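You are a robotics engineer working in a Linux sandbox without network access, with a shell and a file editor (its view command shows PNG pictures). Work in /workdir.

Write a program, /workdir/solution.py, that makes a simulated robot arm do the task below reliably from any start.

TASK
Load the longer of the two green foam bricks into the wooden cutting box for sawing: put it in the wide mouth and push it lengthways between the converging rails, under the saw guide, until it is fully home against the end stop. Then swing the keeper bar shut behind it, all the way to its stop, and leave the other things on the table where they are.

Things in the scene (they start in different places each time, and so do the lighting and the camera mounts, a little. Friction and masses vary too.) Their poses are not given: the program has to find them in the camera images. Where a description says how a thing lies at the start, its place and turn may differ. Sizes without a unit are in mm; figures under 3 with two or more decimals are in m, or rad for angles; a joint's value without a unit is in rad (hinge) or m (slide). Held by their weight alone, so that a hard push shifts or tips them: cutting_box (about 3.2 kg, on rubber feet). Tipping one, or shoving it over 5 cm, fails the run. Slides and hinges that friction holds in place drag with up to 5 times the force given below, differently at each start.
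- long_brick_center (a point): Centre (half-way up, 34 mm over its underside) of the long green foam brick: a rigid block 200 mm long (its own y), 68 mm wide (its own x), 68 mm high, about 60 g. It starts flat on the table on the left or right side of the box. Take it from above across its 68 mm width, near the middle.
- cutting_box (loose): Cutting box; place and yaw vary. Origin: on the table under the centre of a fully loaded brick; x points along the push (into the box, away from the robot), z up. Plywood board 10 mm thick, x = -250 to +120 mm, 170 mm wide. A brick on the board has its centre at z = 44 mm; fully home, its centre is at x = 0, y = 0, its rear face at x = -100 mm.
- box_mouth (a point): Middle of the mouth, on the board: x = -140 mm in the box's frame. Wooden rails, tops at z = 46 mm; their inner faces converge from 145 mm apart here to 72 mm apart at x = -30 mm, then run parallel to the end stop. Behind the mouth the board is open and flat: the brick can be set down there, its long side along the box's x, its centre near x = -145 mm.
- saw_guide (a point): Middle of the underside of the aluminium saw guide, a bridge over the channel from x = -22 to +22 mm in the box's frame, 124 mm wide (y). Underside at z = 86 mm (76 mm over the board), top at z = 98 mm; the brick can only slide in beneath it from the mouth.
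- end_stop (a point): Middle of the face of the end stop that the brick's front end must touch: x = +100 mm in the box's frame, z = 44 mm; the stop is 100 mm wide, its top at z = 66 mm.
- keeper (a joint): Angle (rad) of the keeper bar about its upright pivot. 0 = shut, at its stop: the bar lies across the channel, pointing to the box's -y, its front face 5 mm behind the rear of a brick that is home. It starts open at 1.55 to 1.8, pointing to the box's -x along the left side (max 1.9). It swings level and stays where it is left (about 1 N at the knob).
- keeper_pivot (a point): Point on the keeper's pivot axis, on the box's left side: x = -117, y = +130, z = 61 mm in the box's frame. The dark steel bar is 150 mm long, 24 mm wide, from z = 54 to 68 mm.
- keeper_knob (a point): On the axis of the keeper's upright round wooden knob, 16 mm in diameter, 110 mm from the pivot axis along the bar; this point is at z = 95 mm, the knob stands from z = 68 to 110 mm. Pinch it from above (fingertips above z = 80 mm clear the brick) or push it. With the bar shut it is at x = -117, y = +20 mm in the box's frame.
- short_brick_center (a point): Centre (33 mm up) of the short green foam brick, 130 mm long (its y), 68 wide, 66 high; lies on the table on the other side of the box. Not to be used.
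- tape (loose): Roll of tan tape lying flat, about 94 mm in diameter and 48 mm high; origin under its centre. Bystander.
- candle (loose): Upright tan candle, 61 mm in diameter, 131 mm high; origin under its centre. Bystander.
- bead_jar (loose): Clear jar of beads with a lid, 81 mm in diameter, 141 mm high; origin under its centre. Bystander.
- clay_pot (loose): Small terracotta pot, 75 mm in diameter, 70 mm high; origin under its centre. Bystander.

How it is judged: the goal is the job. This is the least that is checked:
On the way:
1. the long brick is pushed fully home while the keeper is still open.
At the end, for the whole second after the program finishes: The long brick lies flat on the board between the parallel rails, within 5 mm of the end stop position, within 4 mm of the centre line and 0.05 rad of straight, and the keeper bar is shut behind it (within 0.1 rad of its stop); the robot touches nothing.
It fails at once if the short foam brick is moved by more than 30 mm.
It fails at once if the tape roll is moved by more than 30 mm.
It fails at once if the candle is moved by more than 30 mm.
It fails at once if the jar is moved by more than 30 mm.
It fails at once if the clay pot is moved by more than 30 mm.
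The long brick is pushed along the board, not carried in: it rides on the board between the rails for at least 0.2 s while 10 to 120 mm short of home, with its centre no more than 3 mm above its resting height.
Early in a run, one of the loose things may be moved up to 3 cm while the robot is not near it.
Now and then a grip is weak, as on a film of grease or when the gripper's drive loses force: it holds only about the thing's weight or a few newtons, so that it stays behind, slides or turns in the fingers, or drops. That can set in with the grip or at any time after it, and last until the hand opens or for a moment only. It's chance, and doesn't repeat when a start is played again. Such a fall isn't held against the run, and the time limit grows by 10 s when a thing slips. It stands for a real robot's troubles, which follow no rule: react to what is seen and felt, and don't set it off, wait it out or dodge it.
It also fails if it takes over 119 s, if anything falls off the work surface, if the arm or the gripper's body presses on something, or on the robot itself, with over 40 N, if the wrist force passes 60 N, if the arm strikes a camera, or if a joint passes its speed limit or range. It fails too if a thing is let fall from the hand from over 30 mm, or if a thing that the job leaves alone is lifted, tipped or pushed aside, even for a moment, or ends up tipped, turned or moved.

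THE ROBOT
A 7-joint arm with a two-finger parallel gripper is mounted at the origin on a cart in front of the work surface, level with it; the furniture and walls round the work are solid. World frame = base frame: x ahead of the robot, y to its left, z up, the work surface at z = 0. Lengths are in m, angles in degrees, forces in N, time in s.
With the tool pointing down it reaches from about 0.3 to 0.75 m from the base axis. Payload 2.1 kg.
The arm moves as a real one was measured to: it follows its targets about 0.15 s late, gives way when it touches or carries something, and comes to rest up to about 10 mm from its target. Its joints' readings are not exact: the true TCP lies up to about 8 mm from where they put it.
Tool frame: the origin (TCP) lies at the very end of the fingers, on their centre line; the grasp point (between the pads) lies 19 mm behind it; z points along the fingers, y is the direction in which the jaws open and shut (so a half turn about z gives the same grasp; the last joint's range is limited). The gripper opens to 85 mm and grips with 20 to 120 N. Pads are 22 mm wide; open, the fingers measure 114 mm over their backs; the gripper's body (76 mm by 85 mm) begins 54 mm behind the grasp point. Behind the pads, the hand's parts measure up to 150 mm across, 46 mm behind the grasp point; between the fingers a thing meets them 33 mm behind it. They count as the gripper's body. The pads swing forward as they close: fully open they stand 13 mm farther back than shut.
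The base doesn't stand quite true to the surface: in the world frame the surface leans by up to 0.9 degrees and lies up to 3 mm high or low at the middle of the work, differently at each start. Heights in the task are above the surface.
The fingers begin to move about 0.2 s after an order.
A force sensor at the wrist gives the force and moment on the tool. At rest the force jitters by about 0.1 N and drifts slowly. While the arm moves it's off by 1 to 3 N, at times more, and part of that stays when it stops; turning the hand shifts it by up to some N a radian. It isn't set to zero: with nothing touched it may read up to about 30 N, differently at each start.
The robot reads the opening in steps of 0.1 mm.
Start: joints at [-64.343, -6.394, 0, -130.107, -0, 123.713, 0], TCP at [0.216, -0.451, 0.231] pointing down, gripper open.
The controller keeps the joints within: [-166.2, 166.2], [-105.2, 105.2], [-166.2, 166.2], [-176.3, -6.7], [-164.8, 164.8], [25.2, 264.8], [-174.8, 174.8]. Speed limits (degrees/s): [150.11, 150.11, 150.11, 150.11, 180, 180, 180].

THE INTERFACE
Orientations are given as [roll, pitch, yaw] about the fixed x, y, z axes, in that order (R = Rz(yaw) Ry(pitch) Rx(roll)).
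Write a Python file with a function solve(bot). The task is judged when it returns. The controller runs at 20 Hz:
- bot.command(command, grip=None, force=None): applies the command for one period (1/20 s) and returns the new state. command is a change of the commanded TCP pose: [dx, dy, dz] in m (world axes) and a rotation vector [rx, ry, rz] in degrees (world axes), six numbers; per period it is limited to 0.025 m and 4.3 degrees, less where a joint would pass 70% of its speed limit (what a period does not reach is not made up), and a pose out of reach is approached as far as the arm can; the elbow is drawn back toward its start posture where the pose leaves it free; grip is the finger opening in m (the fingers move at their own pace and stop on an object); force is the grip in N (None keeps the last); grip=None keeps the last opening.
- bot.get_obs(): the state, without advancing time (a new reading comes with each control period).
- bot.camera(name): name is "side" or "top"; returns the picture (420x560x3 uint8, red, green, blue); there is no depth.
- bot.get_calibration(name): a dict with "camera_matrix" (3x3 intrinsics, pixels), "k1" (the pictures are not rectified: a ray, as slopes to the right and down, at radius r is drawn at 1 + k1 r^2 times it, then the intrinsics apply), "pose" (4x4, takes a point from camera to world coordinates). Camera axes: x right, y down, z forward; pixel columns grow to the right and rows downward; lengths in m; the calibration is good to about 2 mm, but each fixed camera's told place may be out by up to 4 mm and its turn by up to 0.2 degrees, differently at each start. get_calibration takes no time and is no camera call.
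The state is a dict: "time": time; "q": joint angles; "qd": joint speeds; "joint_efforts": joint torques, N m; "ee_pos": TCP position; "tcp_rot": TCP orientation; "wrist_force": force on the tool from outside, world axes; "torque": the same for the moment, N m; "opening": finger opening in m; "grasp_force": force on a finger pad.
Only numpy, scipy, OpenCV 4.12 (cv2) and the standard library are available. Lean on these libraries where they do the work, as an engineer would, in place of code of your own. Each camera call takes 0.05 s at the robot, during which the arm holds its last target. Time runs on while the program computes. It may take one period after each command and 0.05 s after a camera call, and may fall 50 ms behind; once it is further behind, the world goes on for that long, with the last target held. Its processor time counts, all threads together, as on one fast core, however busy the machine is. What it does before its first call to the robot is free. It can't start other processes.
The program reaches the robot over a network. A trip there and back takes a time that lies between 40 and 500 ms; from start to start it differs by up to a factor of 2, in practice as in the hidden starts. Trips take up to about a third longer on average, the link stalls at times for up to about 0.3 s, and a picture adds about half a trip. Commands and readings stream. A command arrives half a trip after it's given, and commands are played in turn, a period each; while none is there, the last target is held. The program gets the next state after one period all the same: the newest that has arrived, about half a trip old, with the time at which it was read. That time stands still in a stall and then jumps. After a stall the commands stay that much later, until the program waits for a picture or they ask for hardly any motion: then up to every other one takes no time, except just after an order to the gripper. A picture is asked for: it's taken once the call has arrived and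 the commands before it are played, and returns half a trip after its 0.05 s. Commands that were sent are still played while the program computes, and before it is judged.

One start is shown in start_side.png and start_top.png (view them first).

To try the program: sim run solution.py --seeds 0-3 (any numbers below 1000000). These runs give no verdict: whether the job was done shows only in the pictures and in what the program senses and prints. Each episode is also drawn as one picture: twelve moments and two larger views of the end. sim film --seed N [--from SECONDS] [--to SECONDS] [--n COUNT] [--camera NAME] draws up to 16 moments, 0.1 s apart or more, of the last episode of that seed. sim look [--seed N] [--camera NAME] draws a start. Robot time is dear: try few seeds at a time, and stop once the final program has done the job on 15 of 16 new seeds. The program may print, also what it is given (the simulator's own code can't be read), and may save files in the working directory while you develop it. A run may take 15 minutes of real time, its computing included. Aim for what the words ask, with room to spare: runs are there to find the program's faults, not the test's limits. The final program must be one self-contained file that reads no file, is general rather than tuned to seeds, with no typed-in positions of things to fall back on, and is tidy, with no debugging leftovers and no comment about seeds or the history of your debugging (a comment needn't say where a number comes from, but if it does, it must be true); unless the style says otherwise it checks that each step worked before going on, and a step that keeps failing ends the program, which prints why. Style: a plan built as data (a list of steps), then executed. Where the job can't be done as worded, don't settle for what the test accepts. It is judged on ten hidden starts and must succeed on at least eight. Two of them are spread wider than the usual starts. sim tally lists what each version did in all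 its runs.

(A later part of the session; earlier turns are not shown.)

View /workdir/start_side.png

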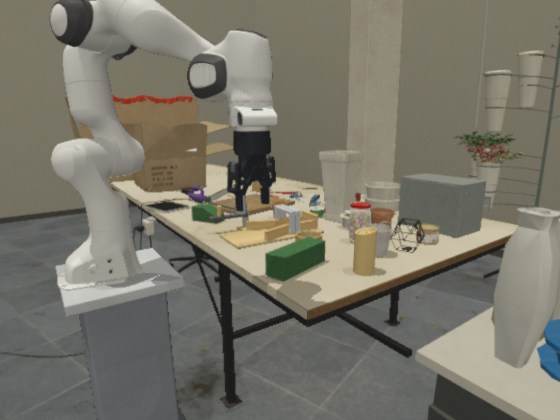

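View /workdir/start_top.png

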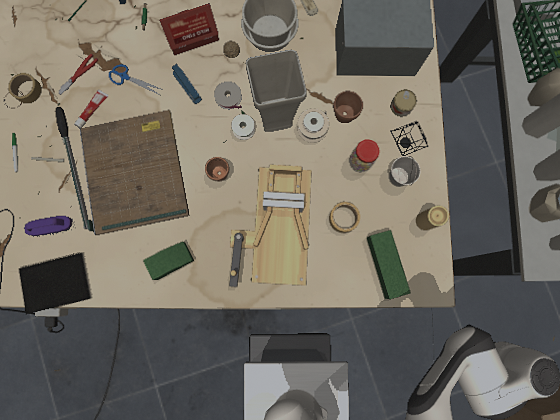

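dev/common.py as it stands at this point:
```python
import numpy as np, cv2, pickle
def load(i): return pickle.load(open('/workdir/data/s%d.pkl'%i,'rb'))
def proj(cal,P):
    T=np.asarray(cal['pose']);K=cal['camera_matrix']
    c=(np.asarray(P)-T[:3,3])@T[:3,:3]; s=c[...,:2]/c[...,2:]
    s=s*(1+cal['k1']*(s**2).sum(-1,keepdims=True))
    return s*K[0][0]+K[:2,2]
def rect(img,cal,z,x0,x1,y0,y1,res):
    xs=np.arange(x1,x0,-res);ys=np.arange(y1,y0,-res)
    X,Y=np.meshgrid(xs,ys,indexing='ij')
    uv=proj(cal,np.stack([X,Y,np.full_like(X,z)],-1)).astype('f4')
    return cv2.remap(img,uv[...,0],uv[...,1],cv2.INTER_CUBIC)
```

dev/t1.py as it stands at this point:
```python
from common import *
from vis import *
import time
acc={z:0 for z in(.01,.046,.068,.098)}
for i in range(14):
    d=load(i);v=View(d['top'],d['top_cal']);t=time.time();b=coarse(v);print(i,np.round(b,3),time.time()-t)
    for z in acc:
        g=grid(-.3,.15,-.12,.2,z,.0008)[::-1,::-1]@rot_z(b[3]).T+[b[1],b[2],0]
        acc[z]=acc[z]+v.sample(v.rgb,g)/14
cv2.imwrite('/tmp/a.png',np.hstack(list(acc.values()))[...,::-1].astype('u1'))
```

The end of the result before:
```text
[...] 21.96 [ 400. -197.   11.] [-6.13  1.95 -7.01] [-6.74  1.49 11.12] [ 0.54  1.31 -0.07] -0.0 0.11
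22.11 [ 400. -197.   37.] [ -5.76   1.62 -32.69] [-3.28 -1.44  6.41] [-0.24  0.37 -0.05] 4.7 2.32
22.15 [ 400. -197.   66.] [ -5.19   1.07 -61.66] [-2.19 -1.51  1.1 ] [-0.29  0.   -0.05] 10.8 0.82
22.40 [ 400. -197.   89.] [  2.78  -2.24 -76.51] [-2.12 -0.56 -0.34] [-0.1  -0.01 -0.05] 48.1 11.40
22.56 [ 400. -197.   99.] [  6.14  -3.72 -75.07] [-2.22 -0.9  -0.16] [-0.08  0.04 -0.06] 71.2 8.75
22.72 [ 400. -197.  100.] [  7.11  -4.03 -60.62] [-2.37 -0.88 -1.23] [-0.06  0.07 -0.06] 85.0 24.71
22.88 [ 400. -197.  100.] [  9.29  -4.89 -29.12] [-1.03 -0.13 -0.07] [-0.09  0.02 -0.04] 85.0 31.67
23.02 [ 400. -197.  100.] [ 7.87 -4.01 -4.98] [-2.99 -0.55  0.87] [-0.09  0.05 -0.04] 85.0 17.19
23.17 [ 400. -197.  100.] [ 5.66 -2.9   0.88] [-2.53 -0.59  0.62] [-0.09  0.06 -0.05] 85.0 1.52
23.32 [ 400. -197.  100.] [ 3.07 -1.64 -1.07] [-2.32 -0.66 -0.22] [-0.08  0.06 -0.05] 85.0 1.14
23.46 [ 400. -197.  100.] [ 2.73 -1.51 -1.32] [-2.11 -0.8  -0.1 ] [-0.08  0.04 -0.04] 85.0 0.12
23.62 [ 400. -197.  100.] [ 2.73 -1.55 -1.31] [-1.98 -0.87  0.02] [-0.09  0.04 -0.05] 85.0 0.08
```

```bash
cd /workdir; cat > solution.py <<'E'
"""Load the long foam brick into the cutting box and shut the keeper behind it.

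The job is the list PLAN at the end of this file. Every step checks its own
result; a failed step names the step from which the plan is taken up again.
Lengths are in m, angles in rad, forces in N. A brick's own x is its long axis.
"""
import itertools
from collections import Counter, namedtuple

import cv2
import numpy as np
from scipy import ndimage, optimize
from scipy.spatial.transform import Rotation, Slerp

# The things. Points of the box are in the box's frame.
BRICK_HALF = np.array([0.100, 0.034, 0.034])
SHORT_BRICK_HALF = np.array([0.065, 0.034, 0.033])
BOARD_X, BOARD_HALF_WIDTH, BOARD_TOP = (-0.250, 0.120), 0.085, 0.010
GUIDE_X, GUIDE_HALF_WIDTH, GUIDE_TOP = (-0.022, 0.022), 0.062, 0.098
FUNNEL_X, FUNNEL_HALF_WIDTH, RAIL_TOP = (-0.140, -0.030), (0.0725, 0.036), 0.046
PIVOT = np.array([-0.117, 0.130, 0.0])
BAR_LENGTH, BAR_HALF_WIDTH, BAR_TOP = 0.150, 0.012, 0.068
KNOB_ARM, KNOB_RADIUS, KNOB_TOP = 0.110, 0.008, 0.110
# Round bystanders: colour, radius, radius of the hole, height.
BYSTANDERS = {
    "candle": ("tan", 0.0305, 0.0, 0.131),
    "tape": ("tan", 0.047, 0.037, 0.048),
    "jar": ("red", 0.0405, 0.0, 0.141),
    "pot": ("clay", 0.0375, 0.0, 0.070),
}
SEARCH_AREA = (0.25, 0.90, -0.65, 0.65)

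# The open hand as blocks: half sizes in tool x and y, underside above the TCP.
HAND_BLOCKS = ((0.014, 0.057, 0.005), (0.020, 0.075, 0.040), (0.038, 0.043, 0.073))
PAD_HALF_WIDTH = 0.011
SENSOR_TO_TCP = 0.28
OPEN = 0.085

# How the job is done.
PERIOD = 0.05
TRAVEL_HEIGHT = 0.19
LOOK_X, LOOK_HEIGHT = 0.27, 0.25  # the arm is out of the top camera's way here
GRIP_DEPTH, GRIP_FORCE = 0.036, 30.0
SET_DOWN_X = -0.160
PUSH_HEIGHT, PUSH_OPENING, PUSH_LEAN = 0.045, 0.020, np.radians(3)
KNOB_PUSH_HEIGHT = 0.086
TOUCH_SPEED = 0.018
MAX_FAILURES = 4

UP = np.array([0.0, 0.0, 1.0])
POINT_DOWN = Rotation.from_euler("x", np.pi)


class StepFailed(Exception):
    """A step did not have the result it should."""


def require(condition, reason):
    if not condition:
        raise StepFailed(reason)


def about(axis, angle):
    return Rotation.from_euler(axis, angle)


def heading(rot):
    x_axis = rot.as_matrix()[:, 0]
    return np.arctan2(x_axis[1], x_axis[0])


class Pose(namedtuple("Pose", "pos rot")):
    """A rigid transform."""

    @staticmethod
    def level(x, y, z, yaw):
        return Pose(np.array([x, y, z], float), about("z", yaw))

    def apply(self, points):
        return np.asarray(points) @ self.rot.as_matrix().T + self.pos

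    def times(self, other):
        return Pose(self.apply(other.pos), self.rot * other.rot)

    def inverse(self):
        return Pose(-self.rot.inv().apply(self.pos), self.rot.inv())

    def shifted(self, offset):
        return Pose(self.pos + offset, self.rot)

    def at_height(self, z):
        return Pose(np.array([*self.pos[:2], z]), self.rot)

    def axis(self, index):
        return self.rot.as_matrix()[:, index]


def between(start, end, fractions):
    rots = Slerp([0, 1], Rotation.concatenate([start.rot, end.rot]))(np.clip(fractions, 0, 1))
    return [Pose(start.pos + f * (end.pos - start.pos), rots[i]) for i, f in enumerate(fractions)]


def corners(half):
    return np.array(list(itertools.product((-1, 1), repeat=3))) * half


def bar_frame(angle):
    """The keeper bar in the box's frame: x along the bar, -y the way it opens."""
    return Pose(PIVOT, about("z", -np.pi / 2 - angle))


# ---------------------------------------------------------------- seeing

def plane_grid(area, z, step):
    x, y = np.meshgrid(np.arange(area[0], area[1] + step / 2, step),
                       np.arange(area[2], area[3] + step / 2, step), indexing="ij")
    return np.stack([x, y, np.full_like(x, z)], axis=-1)


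def contrast_kernel(inside, outside):
    return (inside / inside.sum() - outside / outside.sum()).astype(np.float32)


def correlate(image, kernel):
    return cv2.filter2D(image, -1, kernel, borderType=cv2.BORDER_CONSTANT)


class View:
    """A picture with its calibration; colours are measured against the table's."""

    def __init__(self, image, calibration):
        self.intrinsics = np.asarray(calibration["camera_matrix"], float)
        self.k1 = calibration["k1"]
        pose = np.asarray(calibration["pose"], float)
        self.rot, self.origin = pose[:3, :3], pose[:3, 3]
        r, g, b = cv2.split(image.astype(np.float32) + 4)
        self.green = (g > 1.2 * r) & (g > 1.2 * b)
        table = plane_grid(SEARCH_AREA, 0.0, 0.02)
        self.bright, self.blue, self.red = (
            c - np.median(self.sample(c, table))
            for c in (np.log(r + g + b), np.log(2 * b / (r + g)), np.log(r / g)))

    def project(self, points):
        local = (points - self.origin) @ self.rot
        slope = local[..., :2] / local[..., 2:]
        slope = slope * (1 + self.k1 * (slope ** 2).sum(-1, keepdims=True))
        return slope * np.diag(self.intrinsics)[:2] + self.intrinsics[:2, 2]

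    def back_project(self, pixels, z):
        slope = cv2.undistortPoints(pixels.astype(float).reshape(-1, 1, 2), self.intrinsics,
                                    np.array([self.k1, 0, 0, 0])).reshape(-1, 2)
        rays = np.c_[slope, np.ones(len(slope))] @ self.rot.T
        return self.origin + rays * (z - self.origin[2]) / rays[:, 2:]

    def sample(self, channel, points):
        uv = self.project(points)
        return ndimage.map_coordinates(channel, [uv[..., 1], uv[..., 0]], order=1, mode="nearest")

    def beyond_outline(self, pixels, block, half):
        """Signed distance in pixels from the outline of a block, positive outside."""
        uv = self.project(block.apply(corners(half)))
        hull = uv[cv2.convexHull(uv.astype(np.float32), returnPoints=False).ravel()]
        edges = np.roll(hull, -1, axis=0) - hull
        normals = edges[:, ::-1] * [1, -1] / np.linalg.norm(edges, axis=1, keepdims=True)
        return (pixels @ normals.T - (hull * normals).sum(1)).max(axis=1)

    def green_outlines(self):
        """The outline pixels of each green patch that is more than a speck."""
        contours, _ = cv2.findContours(self.green.astype(np.uint8), cv2.RETR_EXTERNAL,
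                                       cv2.CHAIN_APPROX_NONE)
        return [c[:, 0].astype(float) for c in contours if cv2.contourArea(c) > 40]


def search_box(top):
    """Rough pose of the box: a tan board with a bright, neutral bridge on it."""
    step = 0.008
    board, guide = (plane_grid(SEARCH_AREA, z, step) for z in (BOARD_TOP, GUIDE_TOP))
    wood = np.clip(-top.sample(top.blue, board) / 0.15, -0.3, 1)
    metal = np.clip(top.sample(top.blue, guide) / 0.15, 0, 1) * (top.sample(top.bright, guide) > -0.35)
    window = plane_grid((-0.288, 0.288, -0.288, 0.288), 0.0, step)
    found = []
    for yaw in np.radians(np.arange(-45, 46, 3)):
        x, y, _ = np.moveaxis(window @ about("z", yaw).as_matrix(), -1, 0)
        score = 0
        for image, (back, front), half_width in ((wood, BOARD_X, BOARD_HALF_WIDTH),
                                                 (metal, GUIDE_X, GUIDE_HALF_WIDTH)):
            distance = np.max([back - x, x - front, abs(y) - half_width], axis=0)
            score = score + correlate(image, contrast_kernel(distance < 0, abs(distance - 0.01) <= 0.01))
        best = np.unravel_index(score.argmax(), score.shape)
        found.append((score[best], *board[best][:2], yaw))
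    _, x, y, yaw = max(found)
    return Pose.level(x, y, 0, yaw)


def rectangle_edges(x_range, half_width, z):
    """Points along a level rectangle's sides, and the outward normals there."""
    points, normals = [], []
    for x, side in zip(x_range, (-1, 1)):
        for y in np.arange(-half_width + 0.008, half_width - 0.007, 0.004):
            points.append((x, y, z))
            normals.append((side, 0, 0))
        for along in np.arange(x_range[0] + 0.006, x_range[1] - 0.005, 0.004):
            points.append((along, side * half_width, z))
            normals.append((0, side, 0))
    return np.array(points), np.array(normals, float)


def refine_box(top, box):
    """Fit the edges of the board and the saw guide. Returns the pose and the share of edges seen."""
    board = rectangle_edges(BOARD_X, BOARD_HALF_WIDTH, BOARD_TOP)
    guide = rectangle_edges(GUIDE_X, GUIDE_HALF_WIDTH, GUIDE_TOP)

    def edge_steps(params, span):
        pose = Pose.level(params[0] / 1000, params[1] / 1000, 0, params[2] / 200)
        steps = []
        for (points, normals), channel, sign in ((board, top.blue, -1), (guide, top.blue, 1),
                                                 (guide, top.bright, 0.5)):
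            inner, outer = (top.sample(channel, pose.apply(points + s * normals)) for s in (-span, span))
            steps.append(np.tanh(sign * (inner - outer) / 0.3))
        return pose, np.concatenate(steps)

    params = np.array([*(box.pos[:2] * 1000), heading(box.rot) * 200])
    for span in (0.006, 0.0025):
        simplex = params + np.vstack([np.zeros(3), np.eye(3) * span * 600])
        params = optimize.minimize(lambda p: -edge_steps(p, span)[1].mean(), params, method="Nelder-Mead",
                                   options={"initial_simplex": simplex, "xatol": 0.15, "fatol": 1}).x
    pose, steps = edge_steps(params, 0.004)
    return pose, np.mean(steps > 0.15)


def find_box(top, last=None):
    """The box's pose, or None if it can't be seen."""
    if last is not None:
        box, seen = refine_box(top, last)
        if seen > 0.6 and np.linalg.norm(box.pos - last.pos) < 0.004:
            return box
    box, seen = refine_box(top, search_box(top))
    return box if seen > 0.5 else None


def find_keeper(top, box):
    """The angle at which a dark, neutral bar leaves the pivot, or None."""
    steel = np.clip(top.blue / 0.2, 0, 1) * np.clip(-top.bright / 0.6, 0, 1)
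    strip = plane_grid((0.02, BAR_LENGTH - 0.005, -0.021, 0.021), BAR_TOP, 0.003)
    across = abs(strip[..., 1])
    kernel = contrast_kernel(across < BAR_HALF_WIDTH - 0.001, across > BAR_HALF_WIDTH + 0.001)
    angles = np.arange(-0.2, 2.05, 0.01)
    points = box.apply(np.array([bar_frame(a).apply(strip) for a in angles]))
    scores = (top.sample(steel, points) * kernel).sum(axis=(1, 2))
    return angles[scores.argmax()] if scores.max() > 0.2 else None


def find_bystanders(top, box):
    """Upright cylinders (x, y, radius, height) wherever a bystander seems to stand."""
    step = 0.004
    colours = {"tan": np.clip(-top.blue / 0.2, 0, 1) * (top.red < 0.25) * ~top.green,
               "clay": np.clip(top.red / 0.25, 0, 1) * (top.red < 0.7),
               "red": np.clip(top.red / 0.7, 0, 1)}
    radii = np.linalg.norm(plane_grid((-0.064, 0.064, -0.064, 0.064), 0.0, step), axis=-1)
    found = []
    for colour, radius, hole, height in BYSTANDERS.values():
        grid = plane_grid(SEARCH_AREA, height, step)
        rim = (radii >= hole) & (radii < radius)
        kernel = contrast_kernel(rim, ~rim & (radii < radius + 0.014))
        score = correlate(top.sample(colours[colour], grid), kernel)
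        peaks = grid[(score > 0.42) & (score == ndimage.maximum_filter(score, 15))]
        off_board = abs(box.inverse().apply(peaks)[:, 1]) > BOARD_HALF_WIDTH
        found += [(x, y, radius, height) for x, y, _ in peaks[off_board]]
    return found


def green_patches(top):
    """Outline pixels of the green patches within the search area."""
    patches = []
    for outline in top.green_outlines():
        x, y, _ = top.back_project(outline, 2 * BRICK_HALF[2]).mean(axis=0)
        if SEARCH_AREA[0] < x < SEARCH_AREA[1] and SEARCH_AREA[2] < y < SEARCH_AREA[3]:
            patches.append(outline)
    return patches


def enclosing_block(top, outline):
    """Level pose, length and width of the rectangle round an outline in the top picture."""
    points = top.back_project(outline, BRICK_HALF[2])[:, :2].astype(np.float32)
    (x, y), (length, width), degrees = cv2.minAreaRect(points)
    if length < width:
        length, width, degrees = width, length, degrees + 90
    return Pose.level(x, y, BRICK_HALF[2], np.radians(degrees)), length, width


def outline_near(view, brick, short_brick, reach):
    """Green outline pixels within reach (in pixels) of the brick, without the short brick's."""
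    pixels = np.vstack([np.zeros((0, 2)), *view.green_outlines()])
    return pixels[(view.beyond_outline(pixels, brick, BRICK_HALF) < reach)
                  & (view.beyond_outline(pixels, short_brick, SHORT_BRICK_HALF) > 5)]


def fit_brick(outlines, start, free):
    """Fit the long brick to (view, outline pixels) pairs; returns its pose and the misfit.

    free lists what may change: 0-2 shifts along, 3-5 turns about the brick's own axes.
    Pixels well inside the model count little, since something may hide the brick there.
    """
    def pose_of(values):
        change = np.zeros(6)
        change[free] = values
        return start.times(Pose(change[:3] / 100, Rotation.from_rotvec(change[3:] / 10)))

    def residuals(values):
        pose = pose_of(values)
        d = np.concatenate([view.beyond_outline(pixels, pose, BRICK_HALF) + 0.5 for view, pixels in outlines])
        return np.r_[np.where(d > 0, d, np.tanh(d / 1.5) * 1.5), 0.1 * values]

    fit = optimize.least_squares(residuals, np.zeros(len(free)), loss="soft_l1", max_nfev=25, ftol=1e-4)
    return pose_of(fit.x), fit.cost / len(fit.fun)


def fit_level_brick(top, outline, support):
    """The brick's pose if it lies flat at the height support."""
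    start = enclosing_block(top, outline)[0].at_height(support + BRICK_HALF[2])
    return fit_brick([(top, outline)], start, [0, 1, 5])[0]


def fit_leaning_brick(top, side, outline, level, short_brick):
    """The brick's pose from both cameras, for when it may lean on the box."""
    outlines = [(top, outline), (side, outline_near(side, level.shifted(0.02 * UP), short_brick, 25))]
    starts = [level.times(Pose(rise * UP, Rotation.from_euler("xy", [roll, pitch])))
              for rise, roll, pitch in ((0, 0, 0), (0.03, 0, 0.35), (0.03, 0, -0.35),
                                        (0.02, 0.5, 0), (0.02, -0.5, 0))]
    brick, _ = min((fit_brick(outlines, s, list(range(6))) for s in starts), key=lambda fit: fit[1])
    rolled = [Pose(brick.pos, brick.rot * about("x", k * np.pi / 2)) for k in range(4)]
    return max(rolled, key=lambda pose: pose.axis(2)[2])


def clearance(frame, half_x, half_y, underside, obstacles):
    """Least gap in plan between a rectangle and the obstacles that reach up to it."""
    obstacles = obstacles[obstacles[:, 3] > underside]
    plan = Pose.level(*frame.pos[:2], 0, heading(frame.rot))
    local = plan.inverse().apply(np.c_[obstacles[:, :2], np.zeros(len(obstacles))])
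    beyond = np.maximum(abs(local[:, :2]) - [half_x, half_y], 0)
    return np.min(np.linalg.norm(beyond, axis=1) - obstacles[:, 2], initial=1.0)


# ---------------------------------------------------------------- moving

class Arm:
    """Streams poses to the robot and trims away the offset that joint friction leaves."""

    def __init__(self, bot):
        self.bot = bot
        self.state = bot.get_obs()
        self.target = self.sent = self.pose
        self.trim = np.zeros(3)
        self.link_delay = 0.4

    @property
    def pose(self):
        return Pose(np.array(self.state["ee_pos"]),
                    Rotation.from_euler("xyz", self.state["tcp_rot"], degrees=True))

    @property
    def wrench(self):
        return np.r_[self.state["wrist_force"], self.state["torque"]]

    def look(self, camera):
        asked = self.state["time"]
        image = self.bot.camera(camera)
        self.state = self.bot.get_obs()
        self.link_delay = np.clip((self.link_delay + (self.state["time"] - asked) / 1.5) / 2, 0.1, 0.7)
        return View(image, self.bot.get_calibration(camera))

    def send(self, target, opening=None, force=None):
        pose = target.shifted(self.trim)
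        turn = (pose.rot * self.sent.rot.inv()).as_rotvec(degrees=True)
        self.state = self.bot.command([*(pose.pos - self.sent.pos), *turn], opening, force)
        self.target, self.sent = target, pose

    def hold(self, seconds):
        """Wait by the robot's clock; returns the mean wrench meanwhile."""
        end, wrenches = self.state["time"] + seconds, []
        while self.state["time"] < end:
            self.send(self.target)
            wrenches.append(self.wrench)
        return np.mean(wrenches, axis=0)

    def rest(self):
        """Wait until the commands have been played and the arm stands still."""
        self.hold(self.link_delay + 0.1)
        for _ in range(12):
            before = self.pose.pos
            self.hold(0.12)
            if np.linalg.norm(self.pose.pos - before) < 0.001:
                return

    def settle(self, tolerance=0.002):
        """Come to rest and trim the command until the reading agrees with the target."""
        for _ in range(2):
            self.rest()
            error = self.target.pos - self.pose.pos
            require(np.linalg.norm(error) < 0.025, "the arm does not reach its target")
            for _ in range(3):
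                self.trim = self.trim + error / 3
                self.send(self.target)
            if np.linalg.norm(error[:2]) < 2 * tolerance:
                return

    def order_fingers(self, opening, force=None):
        self.send(self.target, opening, force)

    def move_fingers(self, opening, force=None):
        """Order an opening, wait for the fingers to stop and return where they did."""
        self.order_fingers(opening, force)
        self.hold(self.link_delay + 0.35)
        for _ in range(12):
            before = self.state["opening"]
            self.hold(0.12)
            if abs(self.state["opening"] - before) < 0.0005:
                break
        return self.state["opening"]

    def move(self, goal, speed=0.25, watch=lambda: None):
        """A smooth straight move through free space, at the given mean speed."""
        distance = np.linalg.norm(goal.pos - self.target.pos)
        turn = (goal.rot * self.target.rot.inv()).magnitude()
        count = int(max(distance / speed, turn / 0.85, 0.4) / PERIOD) + 1
        fractions = (1 - np.cos(np.linspace(0, np.pi, count + 1)[1:])) / 2
        stale_trim = np.clip(self.trim, -0.010, 0.010)
        for i, pose in enumerate(between(self.target, goal, fractions)):
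            if i < 4:
                self.trim = self.trim - stale_trim / 4
            self.send(pose)
            watch()

    def line(self, goal, speed):
        """Poses from the present target to goal, one a period."""
        count = int(np.linalg.norm(goal.pos - self.target.pos) / speed / PERIOD) + 1
        return between(self.target, goal, np.linspace(0, 1, count + 1)[1:])

    def feel_along(self, path, limit, watch=lambda: None):
        """Follow a path, steering the TCP onto it, until a force of limit opposes the motion.

        Returns the wrench of that contact, or None if the path was completed.
        """
        zero = self.hold(0.1)
        track = np.array([self.target.pos] + [pose.pos for pose in path])
        tangents = np.gradient(track, axis=0)
        tangents /= np.linalg.norm(tangents, axis=1, keepdims=True)
        trim, pressed = self.trim, 0
        for pose in path + path[-1:] * int((self.link_delay + 0.25) / PERIOD):
            self.send(pose)
            watch()
            errors = track - self.state["ee_pos"]
            nearest = np.linalg.norm(errors, axis=1).argmin()
            error, tangent = errors[nearest], tangents[nearest]
            sideways = error - tangent * (error @ tangent)
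            gain = 0.6 / (self.link_delay + 0.25)
            self.trim = np.clip(self.trim + gain * PERIOD * sideways, trim - 0.012, trim + 0.012)
            load = self.wrench - zero
            pressed = pressed + 1 if -load[:3] @ tangent > limit or np.linalg.norm(load[:3]) > 25 else 0
            if pressed == 2:
                self.ease_off(tangent)
                return load
        return None

    def ease_off(self, direction):
        """Take back the commands that ran on past a contact."""
        overrun = (self.target.pos - self.pose.pos) @ direction
        for pose in self.line(self.target.shifted(-direction * overrun), 0.15):
            self.send(pose)


# ---------------------------------------------------------------- the job

class Job:
    """What is known about the scene, and the steps that act on it."""

    def __init__(self, bot):
        self.arm = Arm(bot)
        self.box = self.keeper = self.brick = self.short_brick = None
        self.bystanders = []
        self.brick_handled = False
        self.grasp = None            # the TCP's pose in the brick's frame
        self.released_at = None      # the TCP's position when the brick was let go
        self.offset = np.zeros(3)    # the arm's reading of a point minus the top camera's

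    # -- knowledge

    def observe(self):
        """Update the box, the keeper and the bricks from the top camera."""
        top = self.arm.look("top")
        box = find_box(top, self.box)
        require(box is not None, "the cutting box is not to be seen")
        self.box = box
        self.keeper = find_keeper(top, box)
        patches = green_patches(top)
        if not self.brick_handled:
            self.bystanders = find_bystanders(top, box)
            outline = self.tell_bricks_apart(top, patches)
        else:
            patches = [p for p in patches
                       if np.median(top.beyond_outline(p, self.short_brick, SHORT_BRICK_HALF)) > 10
                       and enclosing_block(top, p)[2] > 0.035]
            require(patches, "the long brick is not to be seen")
            outline = np.vstack(patches)
        require(enclosing_block(top, outline)[1] > 0.15, "the long brick is hidden or stands on end")
        self.locate_brick(top, outline)

    def tell_bricks_apart(self, top, patches):
        """Note where the short brick is and return the long one's outline."""
        blocks = [(*enclosing_block(top, p), p) for p in patches]
        blocks = sorted((b for b in blocks if 0.05 < b[2] < 0.12), key=lambda b: -b[1])
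        require(len(blocks) >= 2, "two green bricks are not to be seen")
        self.short_brick = blocks[1][0]
        return blocks[0][3]

    def locate_brick(self, top, outline):
        self.brick = self.facing_in(fit_level_brick(top, outline, BOARD_TOP))
        if self.brick_in_mouth():
            return
        brick = fit_level_brick(top, outline, 0.0)
        if self.brick_handled:
            leaning = fit_leaning_brick(top, self.arm.look("side"), outline, brick, self.short_brick)
            if leaning.axis(2)[2] < np.cos(0.12) or leaning.pos[2] > brick.pos[2] + 0.008:
                brick = leaning
        self.brick = self.facing_in(brick)

    def facing_in(self, brick):
        """The same brick with its x axis pointing into the box rather than out of it."""
        if brick.axis(0) @ self.box.axis(0) < 0:
            return Pose(brick.pos, brick.rot * about("z", np.pi))
        return brick

    def brick_in_box_frame(self):
        return self.box.inverse().times(self.brick)

    def brick_in_mouth(self):
        """Whether the brick lies on the board, between the rails and straight enough to push."""
        brick = self.brick_in_box_frame()
        front = brick.apply([[BRICK_HALF[0], side * BRICK_HALF[1], 0] for side in (-1, 1)])
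        room = np.interp(front[:, 0], FUNNEL_X, FUNNEL_HALF_WIDTH) - abs(front[:, 1])
        return bool(-0.21 < brick.pos[0] < 0.01 and abs(brick.pos[1]) < 0.02
                    and abs(heading(brick.rot)) < 0.2 and room.min() > -0.004)

    def obstacles(self):
        """Everything the hand and the brick must keep clear of, as cylinders (x, y, radius, height)."""
        parts = [(0, y, 0.028, GUIDE_TOP) for y in np.linspace(-0.045, 0.045, 4)]
        for x in np.linspace(*FUNNEL_X, 8):
            y = np.interp(x, FUNNEL_X, FUNNEL_HALF_WIDTH) + 0.007
            parts += [(x, y, 0.008, RAIL_TOP), (x, -y, 0.008, RAIL_TOP)]
        for angle in [self.keeper] if self.keeper is not None else (1.55, 1.8):
            bar = bar_frame(angle)
            parts.append((*bar.apply([KNOB_ARM, 0, 0])[:2], KNOB_RADIUS, KNOB_TOP))
            parts += [(*bar.apply([x, 0, 0])[:2], BAR_HALF_WIDTH, BAR_TOP) for x in np.linspace(0, 0.14, 8)]
        return np.array([(*self.box.apply([x, y, 0])[:2], r, h) for x, y, r, h in parts] + self.bystanders)

    def choose_grasp(self):
        """Across the brick, as near its middle as leaves room for the hand."""
        obstacles = self.obstacles()

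        def grasp_at(along):
            return Pose(np.array([along, 0, BRICK_HALF[2] - GRIP_DEPTH]), POINT_DOWN)

        def merit(along):
            hand = self.brick.times(grasp_at(along))
            gap = min(clearance(hand, x, y, hand.pos[2] + z - 0.005, obstacles) for x, y, z in HAND_BLOCKS)
            return min(gap, 0.018) - 0.1 * abs(along)

        return grasp_at(max(np.linspace(-0.05, 0.05, 21), key=merit))

    def carry_height(self, start, end):
        """The lowest height of the brick's underside that clears everything on the way."""
        obstacles = self.obstacles()
        way = between(start, end, np.linspace(0, 1, 20))
        for height in (0.095, 0.135):
            if min(clearance(p, *BRICK_HALF[:2], height - 0.024, obstacles) for p in way) > 0.04:
                return height
        return 0.170

    def hand_for(self, pose):
        """A pose as the camera sees it, as the arm must be told it."""
        return pose.shifted(self.offset)

    def learn_offset(self, direction, amount):
        self.offset = self.offset + direction * (np.clip(amount, -0.015, 0.015) - self.offset @ direction)

    def check_grip(self):
        require(self.arm.state["opening"] > 0.058, "the brick slipped out of the fingers")

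    # -- shared motions

    def stand_back(self, y):
        """Leave along the fingers, then go where the arm does not hide the table."""
        arm = self.arm
        rise = TRAVEL_HEIGHT - arm.target.pos[2]
        if rise > 0.01:
            arm.move(arm.target.shifted(arm.target.axis(2) * rise / arm.target.axis(2)[2]), 0.15)
        y = np.copysign(np.clip(abs(y), 0.2, 0.45), y)
        yaw = np.clip(heading(arm.target.rot), -1.2, 1.2)
        arm.move(Pose(np.array([LOOK_X, y, LOOK_HEIGHT]), about("z", yaw) * POINT_DOWN))
        arm.hold(0.15)

    def come_down_to(self, pose):
        """Travel above a pose, then descend to it."""
        if np.linalg.norm((pose.pos - self.arm.target.pos)[:2]) > 0.002:
            self.arm.move(pose.at_height(max(TRAVEL_HEIGHT, pose.pos[2] + 0.03)))
        self.arm.move(pose, 0.15)
        self.arm.settle()

    # -- steps

    def survey(self):
        self.observe()

    def take_closer_look(self):
        """Look again from next to the brick: things may have moved, or the brick may have been lost."""
        if self.arm.target.pos[2] < TRAVEL_HEIGHT and self.arm.state["opening"] > 0.058:
            self.arm.move_fingers(OPEN)
        self.stand_back(self.arm.target.pos[1] if self.brick_handled else self.brick.pos[1])
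        self.arm.order_fingers(OPEN)
        self.observe()
        require(self.keeper is None or self.keeper > 1.2, "the keeper is in the way of the brick")

    def straddle_brick(self):
        arm = self.arm
        self.grasp = self.choose_grasp()
        down = self.brick.times(self.grasp).axis(2)
        self.come_down_to(self.hand_for(self.brick.times(self.grasp)).shifted(-down * (GRIP_DEPTH + 0.020)))
        top = arm.look("top")
        strays = top.beyond_outline(outline_near(top, self.brick, self.short_brick, 12), self.brick, BRICK_HALF)
        require(np.sum(strays > 2) < 10, "the brick has moved")
        for _ in range(3):
            goal = self.hand_for(self.brick.times(self.grasp))
            load = arm.feel_along(arm.line(goal, 0.03), 6.0)
            if load is None or (goal.pos - arm.pose.pos) @ down < 0.008:
                return
            # A finger has landed on the brick: the moment about the TCP tells which one.
            moment = load[3:] - np.cross(down * SENSOR_TO_TCP, load[:3])
            jaw = goal.axis(1)
            self.offset = self.offset + 0.007 * jaw * np.sign(moment @ np.cross(jaw, load[:3]))
            arm.move(arm.target.shifted(-down * 0.025), 0.1)
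            arm.move(self.hand_for(self.brick.times(self.grasp)).shifted(-down * (GRIP_DEPTH + 0.015)), 0.1)
            arm.settle()
        self.offset = np.zeros(3)
        raise StepFailed("the fingers do not pass down beside the brick")

    def grip_brick(self):
        self.brick_handled = True
        opening = self.arm.move_fingers(0.0, GRIP_FORCE)
        require(0.060 < opening < 0.076, f"the fingers closed to {opening * 1000:.0f} mm, not onto the brick")

    def brick_set_down_pose(self):
        return self.box.times(Pose.level(SET_DOWN_X, 0, BOARD_TOP + BRICK_HALF[2], 0))

    def carry_brick(self):
        arm = self.arm
        start = arm.target.times(self.grasp.inverse())
        height = self.carry_height(start, self.brick_set_down_pose()) + BRICK_HALF[2]
        lowest = start.apply(corners(BRICK_HALF))[:, 2].min()
        rise = max(height - BRICK_HALF[2] - lowest, 0.04)
        arm.move(arm.target.shifted(rise * UP), 0.08, self.check_grip)
        arm.hold(0.1)
        self.box = find_box(arm.look("top"), self.box) or self.box
        self.check_grip()
        above = self.brick_set_down_pose().at_height(height)
        arm.move(self.hand_for(above.times(self.grasp)), 0.16, self.check_grip)
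        arm.rest()
        self.check_grip()

    def check_brick_in_hand(self):
        """Measure with the side camera whether the brick has slid or turned between the pads."""
        side = self.arm.look("side")
        self.check_grip()
        hand = self.arm.pose.shifted(-self.offset)
        expected = hand.times(self.grasp.inverse())
        outline = outline_near(side, expected, self.short_brick, 20)
        require(len(outline) > 40, "the brick is not to be seen in the hand")
        seen, _ = fit_brick([(side, outline)], expected, [0, 2, 4])
        slip = expected.inverse().times(seen)
        if np.linalg.norm(slip.pos) > 0.018 or slip.rot.magnitude() > 0.07:
            print("the brick has shifted in the fingers; allowing for it")
            self.grasp = seen.inverse().times(hand)

    def set_brick_down(self):
        arm = self.arm
        goal = self.hand_for(self.brick_set_down_pose().times(self.grasp))
        arm.move(Pose(np.array([*goal.pos[:2], arm.target.pos[2]]), goal.rot), 0.15, self.check_grip)
        arm.move(goal.shifted((RAIL_TOP - BOARD_TOP + 0.012) * UP), 0.1, self.check_grip)
        arm.settle()
        path = arm.line(goal.shifted(0.012 * UP), 0.035)
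        path += between(path[-1], goal.shifted(-0.020 * UP), np.linspace(0, 1, 36)[1:])
        arm.feel_along(path, 8.0, self.check_grip)
        arm.rest()
        self.released_at = arm.pose.pos
        require(arm.move_fingers(OPEN) > 0.08, "the fingers did not open")

    def check_brick_in_mouth(self):
        self.stand_back(self.box.pos[1] + 0.05)
        self.observe()
        require(self.brick_in_mouth(), "the brick does not lie straight in the mouth")
        # The jaws were centred on the brick, which ties the arm's reading to the camera's.
        across = self.brick.axis(1)
        self.learn_offset(across, (self.released_at - self.brick.pos) @ across)

    def pusher_at(self, x, y):
        """The hand with its fingertips touching the point (x, y) of the box from behind."""
        pose = Pose(np.array([x - PAD_HALF_WIDTH, y, PUSH_HEIGHT]), about("y", -PUSH_LEAN) * POINT_DOWN)
        return self.hand_for(self.box.times(pose))

    def push_brick_home(self):
        arm, forward, home = self.arm, self.box.axis(0), -BRICK_HALF[0]
        require(self.brick_in_mouth(), "the brick is not where it can be pushed")
        x, y, _ = self.brick_in_box_frame().apply([-BRICK_HALF[0], 0, 0])
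        start = self.pusher_at(x - 0.022, y)
        arm.order_fingers(PUSH_OPENING)
        self.come_down_to(start.at_height(0.095))
        require(arm.feel_along(arm.line(start, 0.04), 6.0) is None, "the fingers met something behind the brick")
        for _ in range(3):
            xs = [self.box.inverse().apply(arm.target.pos - self.offset)[0] + PAD_HALF_WIDTH]
            while xs[-1] < home + 0.030:
                xs.append(xs[-1] + PERIOD * (0.04 if xs[-1] < home - 0.015 else TOUCH_SPEED))
            path = [self.pusher_at(a, np.interp(a, [x, x + 0.06], [y, 0])) for a in xs[1:]]
            load = arm.feel_along(path, 8.0)
            short_of_home = (self.pusher_at(home, 0).pos - arm.pose.pos) @ forward
            arm.move(arm.target.shifted(-0.022 * forward), 0.06)
            if load is not None and short_of_home < 0.015:
                self.learn_offset(forward, self.offset @ forward - short_of_home)
                return
            arm.rest()
        raise StepFailed("the brick does not reach the end stop")

    def check_brick_home(self):
        self.stand_back(self.box.pos[1] + 0.1)
        self.observe()
        self.require_brick_home()

    def require_brick_home(self):
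        brick = self.brick_in_box_frame()
        require(abs(brick.pos[0]) < 0.004 and abs(brick.pos[1]) < 0.005 and abs(heading(brick.rot)) < 0.05,
                f"the brick is seen at x = {brick.pos[0] * 1000:.0f}, y = {brick.pos[1] * 1000:.0f} mm, not home")

    def knob_pusher_at(self, angle):
        """The shut fingers touching the knob from behind, with the keeper at angle."""
        pose = Pose(np.array([KNOB_ARM, -KNOB_RADIUS - PAD_HALF_WIDTH, KNOB_PUSH_HEIGHT]),
                    about("z", np.pi / 2) * POINT_DOWN)
        return self.hand_for(self.box.times(bar_frame(angle)).times(pose))

    def shut_keeper(self):
        arm = self.arm
        require(self.keeper is not None, "the keeper is not to be seen")
        angles = [self.keeper + 0.18]
        while angles[-1] > -0.28:
            angles.append(angles[-1] - PERIOD * (0.045 if angles[-1] > 0.15 else TOUCH_SPEED) / KNOB_ARM)
        path = [self.knob_pusher_at(a) for a in angles]
        arm.order_fingers(0.0)
        self.come_down_to(path[0].at_height(KNOB_TOP + 0.018))
        require(arm.feel_along(arm.line(path[0], 0.035), 6.0) is None, "the fingers met something beside the knob")
        arm.feel_along(path[1:], 12.0)
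        arm.move(arm.target.shifted(-0.025 * arm.target.axis(0)), 0.06)

    def check_keeper_shut(self):
        self.stand_back(self.box.pos[1] + 0.1)
        self.observe()
        require(self.keeper is not None, "the keeper is not to be seen")
        require(self.keeper < 0.05, f"the keeper is still open by {self.keeper:.2f} rad")
        self.require_brick_home()


# name; what to do; where to take the plan up if it fails; when it is not needed
Step = namedtuple("Step", "name action retry_from skip_if", defaults=[None])

PLAN = [
    Step("survey", Job.survey, "survey"),
    Step("closer look", Job.take_closer_look, "closer look"),
    Step("straddle brick", Job.straddle_brick, "closer look", Job.brick_in_mouth),
    Step("grip brick", Job.grip_brick, "closer look", Job.brick_in_mouth),
    Step("carry brick", Job.carry_brick, "closer look", Job.brick_in_mouth),
    Step("check brick in hand", Job.check_brick_in_hand, "set brick down", Job.brick_in_mouth),
    Step("set brick down", Job.set_brick_down, "closer look", Job.brick_in_mouth),
    Step("check brick in mouth", Job.check_brick_in_mouth, "straddle brick", Job.brick_in_mouth),
    Step("push brick home", Job.push_brick_home, "check brick home"),
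    Step("check brick home", Job.check_brick_home, "straddle brick"),
    Step("shut keeper", Job.shut_keeper, "check keeper shut"),
    Step("check keeper shut", Job.check_keeper_shut, "shut keeper"),
]


def solve(bot):
    job, failures, index = Job(bot), Counter(), 0
    names = [step.name for step in PLAN]
    while index < len(PLAN):
        step = PLAN[index]
        try:
            if not (step.skip_if and step.skip_if(job)):
                step.action(job)
            index += 1
        except StepFailed as failure:
            failures[step.name] += 1
            print(f"{job.arm.state['time']:.1f} s, {step.name}: {failure}")
            if failures[step.name] >= MAX_FAILURES:
                print(f"giving up: '{step.name}' failed {MAX_FAILURES} times")
                return
            index = names.index(step.retry_from)
    print(f"done after {job.arm.state['time']:.1f} s: the brick is home and the keeper is shut")
E
cat > dev/t2.py <<'E'
import sys,time;sys.path.insert(0,'/workdir')
from common import *
from solution import *
import solution as S
np.set_printoptions(precision=3,suppress=True,linewidth=200)
def draw(im,v,pts,c,k=3):
    cv2.polylines(im,[np.round(((v.project(np.array(pts))+.5)*k-.5)*16).astype('i4')],True,c,1,cv2.LINE_AA,4)
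def drawall(img,v,box,kp,br,by,k=3):
    im=cv2.resize(img[...,::-1],None,fx=k,fy=k,interpolation=cv2.INTER_CUBIC)
    R=lambda xr,h,z:[(xr[0],-h,z),(xr[0],h,z),(xr[1],h,z),(xr[1],-h,z)]
    draw(im,v,box.apply(R(BOARD_X,.085,.01)),(255,0,0),k);draw(im,v,box.apply(R(GUIDE_X,.062,.098)),(255,0,0),k)
    if kp is not None: draw(im,v,box.times(bar_frame(kp)).apply(R((0,.15),.012,.068)),(0,255,255),k)
    if br is not None:
        for z in(-.034,.034): draw(im,v,br.apply(R((-.1,.1),.034,z)),(0,0,255),k)
    for x,y,r,h in by: draw(im,v,[(x+r*np.cos(a),y+r*np.sin(a),h) for a in np.linspace(0,6.28,20)],(255,0,255),k)
    return im
if __name__=='__main__':
  out=[]
  for i in range(14):
    d=load(i);t=[time.time()];v=View(d['top'],d['top_cal']);t.append(time.time())
    b0=search_box(v);t.append(time.time());box,seen=refine_box(v,b0);t.append(time.time());kp=find_keeper(v,box);t.append(time.time());by=find_bystanders(v,box);t.append(time.time())
    j=Job.__new__(Job);ps=green_patches(v);o=j.tell_bricks_apart(v,ps);br=fit_level_brick(v,o,0);t.append(time.time())
    sd=View(d['side'],d['side_cal']);ln=fit_leaning_brick(v,sd,o,br,j.short_brick);t.append(time.time())
    j.box=box;j.keeper=kp;j.bystanders=by;j.brick=j.facing_in(br);g=j.choose_grasp()
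    print(i,box.pos[:2],'%.3f seen %.2f kp %.2f'%(heading(box.rot),seen,kp),len(ps),br.pos,'lean',(ln.pos-br.pos)*1000,'%.1f'%np.degrees(np.arccos(ln.axis(2)[2])),'g',g.pos[0].round(3),j.carry_height(j.brick,j.brick_set_down_pose()),[b[3] for b in by],np.diff(t).round(2))
    out.append(drawall(d['top'],v,box,kp,br,by,2)[240:640,260:940])
  out.append(out[0]*0)
  cv2.imwrite('/tmp/a.png',np.vstack([np.hstack(out[i*3:i*3+3]) for i in range(5)]))
E
cd dev; python3 t2.py
```

View /tmp/a.png

```text
0 [ 0.691 -0.017] 0.135 seen 0.86 kp 1.79 2 [ 0.547 -0.348  0.034] lean [ 2.424  0.223 -2.641] 6.7 g 0.0 0.135 [0.131, 0.048, 0.141, 0.07] [0.01 0.48 0.05 0.03 0.09 0.01 0.17]
1 [0.674 0.001] -0.148 seen 0.90 kp 1.71 2 [ 0.463 -0.259  0.034] lean [ 0.242  0.345 -2.379] 3.3 g 0.0 0.135 [0.131, 0.048, 0.141, 0.07] [0.01 0.48 0.06 0.03 0.09 0.01 0.2 ]
2 [0.664 0.04 ] 0.026 seen 0.88 kp 1.71 2 [ 0.504 -0.423  0.034] lean [ 0.732 -1.793 -5.312] 4.8 g 0.0 0.17 [0.131, 0.131, 0.048, 0.141, 0.07] [0.01 0.48 0.05 0.03 0.09 0.01 0.19]
3 [0.691 0.016] -0.125 seen 0.87 kp 1.57 2 [ 0.432 -0.355  0.034] lean [-0.92   2.214 -3.55 ] 1.4 g 0.0 0.135 [0.131, 0.048, 0.141, 0.07] [0.   0.49 0.06 0.03 0.09 0.01 0.22]
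4 [ 0.664 -0.005] -0.130 seen 0.89 kp 1.60 2 [ 0.465 -0.448  0.034] lean [0.362 1.084 3.397] 6.1 g 0.0 0.17 [0.131, 0.048, 0.141, 0.07] [0.   0.49 0.05 0.03 0.09 0.01 0.16]
5 [ 0.666 -0.002] -0.069 seen 0.91 kp 1.54 2 [0.456 0.297 0.034] lean [ 0.594 -3.457 13.644] 5.3 g 0.0 0.135 [0.131, 0.048, 0.141, 0.07] [0.   0.49 0.04 0.03 0.09 0.01 0.15]
6 [ 0.684 -0.002] -0.035 seen 0.89 kp 1.66 2 [0.452 0.329 0.034] lean [ 3.83  -3.955  6.181] 7.0 g 0.0 0.135 [0.131, 0.048, 0.141, 0.07] [0.   0.49 0.05 0.03 0.09 0.01 0.23]
7 [ 0.677 -0.031] -0.083 seen 0.90 kp 1.67 2 [ 0.41  -0.345  0.034] lean [ 0.229 -1.628 -3.842] 2.6 g 0.0 0.135 [0.131, 0.048, 0.141, 0.07] [0.   0.48 0.06 0.03 0.09 0.02 0.22]
8 [ 0.69 -0.12] 0.083 seen 0.90 kp 1.58 2 [0.532 0.274 0.034] lean [  2.108   4.653 -20.758] 9.2 g 0.0 0.135 [0.131, 0.131, 0.048, 0.07] [0.01 0.48 0.05 0.03 0.09 0.01 0.18]
9 [0.668 0.031] 0.086 seen 0.95 kp 1.66 2 [0.467 0.306 0.034] lean [  2.385   9.101 -39.304] 22.1 g 0.0 0.135 [0.131, 0.131, 0.048, 0.141, 0.07] [0.01 0.48 0.05 0.03 0.09 0.01 0.22]
Traceback (most recent call last):
  File "/workdir/dev/t2.py", line 22, in <module>
    j=Job.__new__(Job);ps=green_patches(v);o=j.tell_bricks_apart(v,ps);br=fit_level_brick(v,o,0);t.append(time.time())
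                                             ~~~~~~~~~~~~~~~~~~~^^^^^^
  File "/workdir/solution.py", line 512, in tell_bricks_apart
    require(len(blocks) >= 2, "two green bricks are not to be seen")
    ~~~~~~~^^^^^^^^^^^^^^^^^^^^^^^^^^^^^^^^^^^^^^^^^^^^^^^^^^^^^^^^^
  File "/workdir/solution.py", line 60, in require
    raise StepFailed(reason)
solution.StepFailed: two green bricks are not to be seen
```

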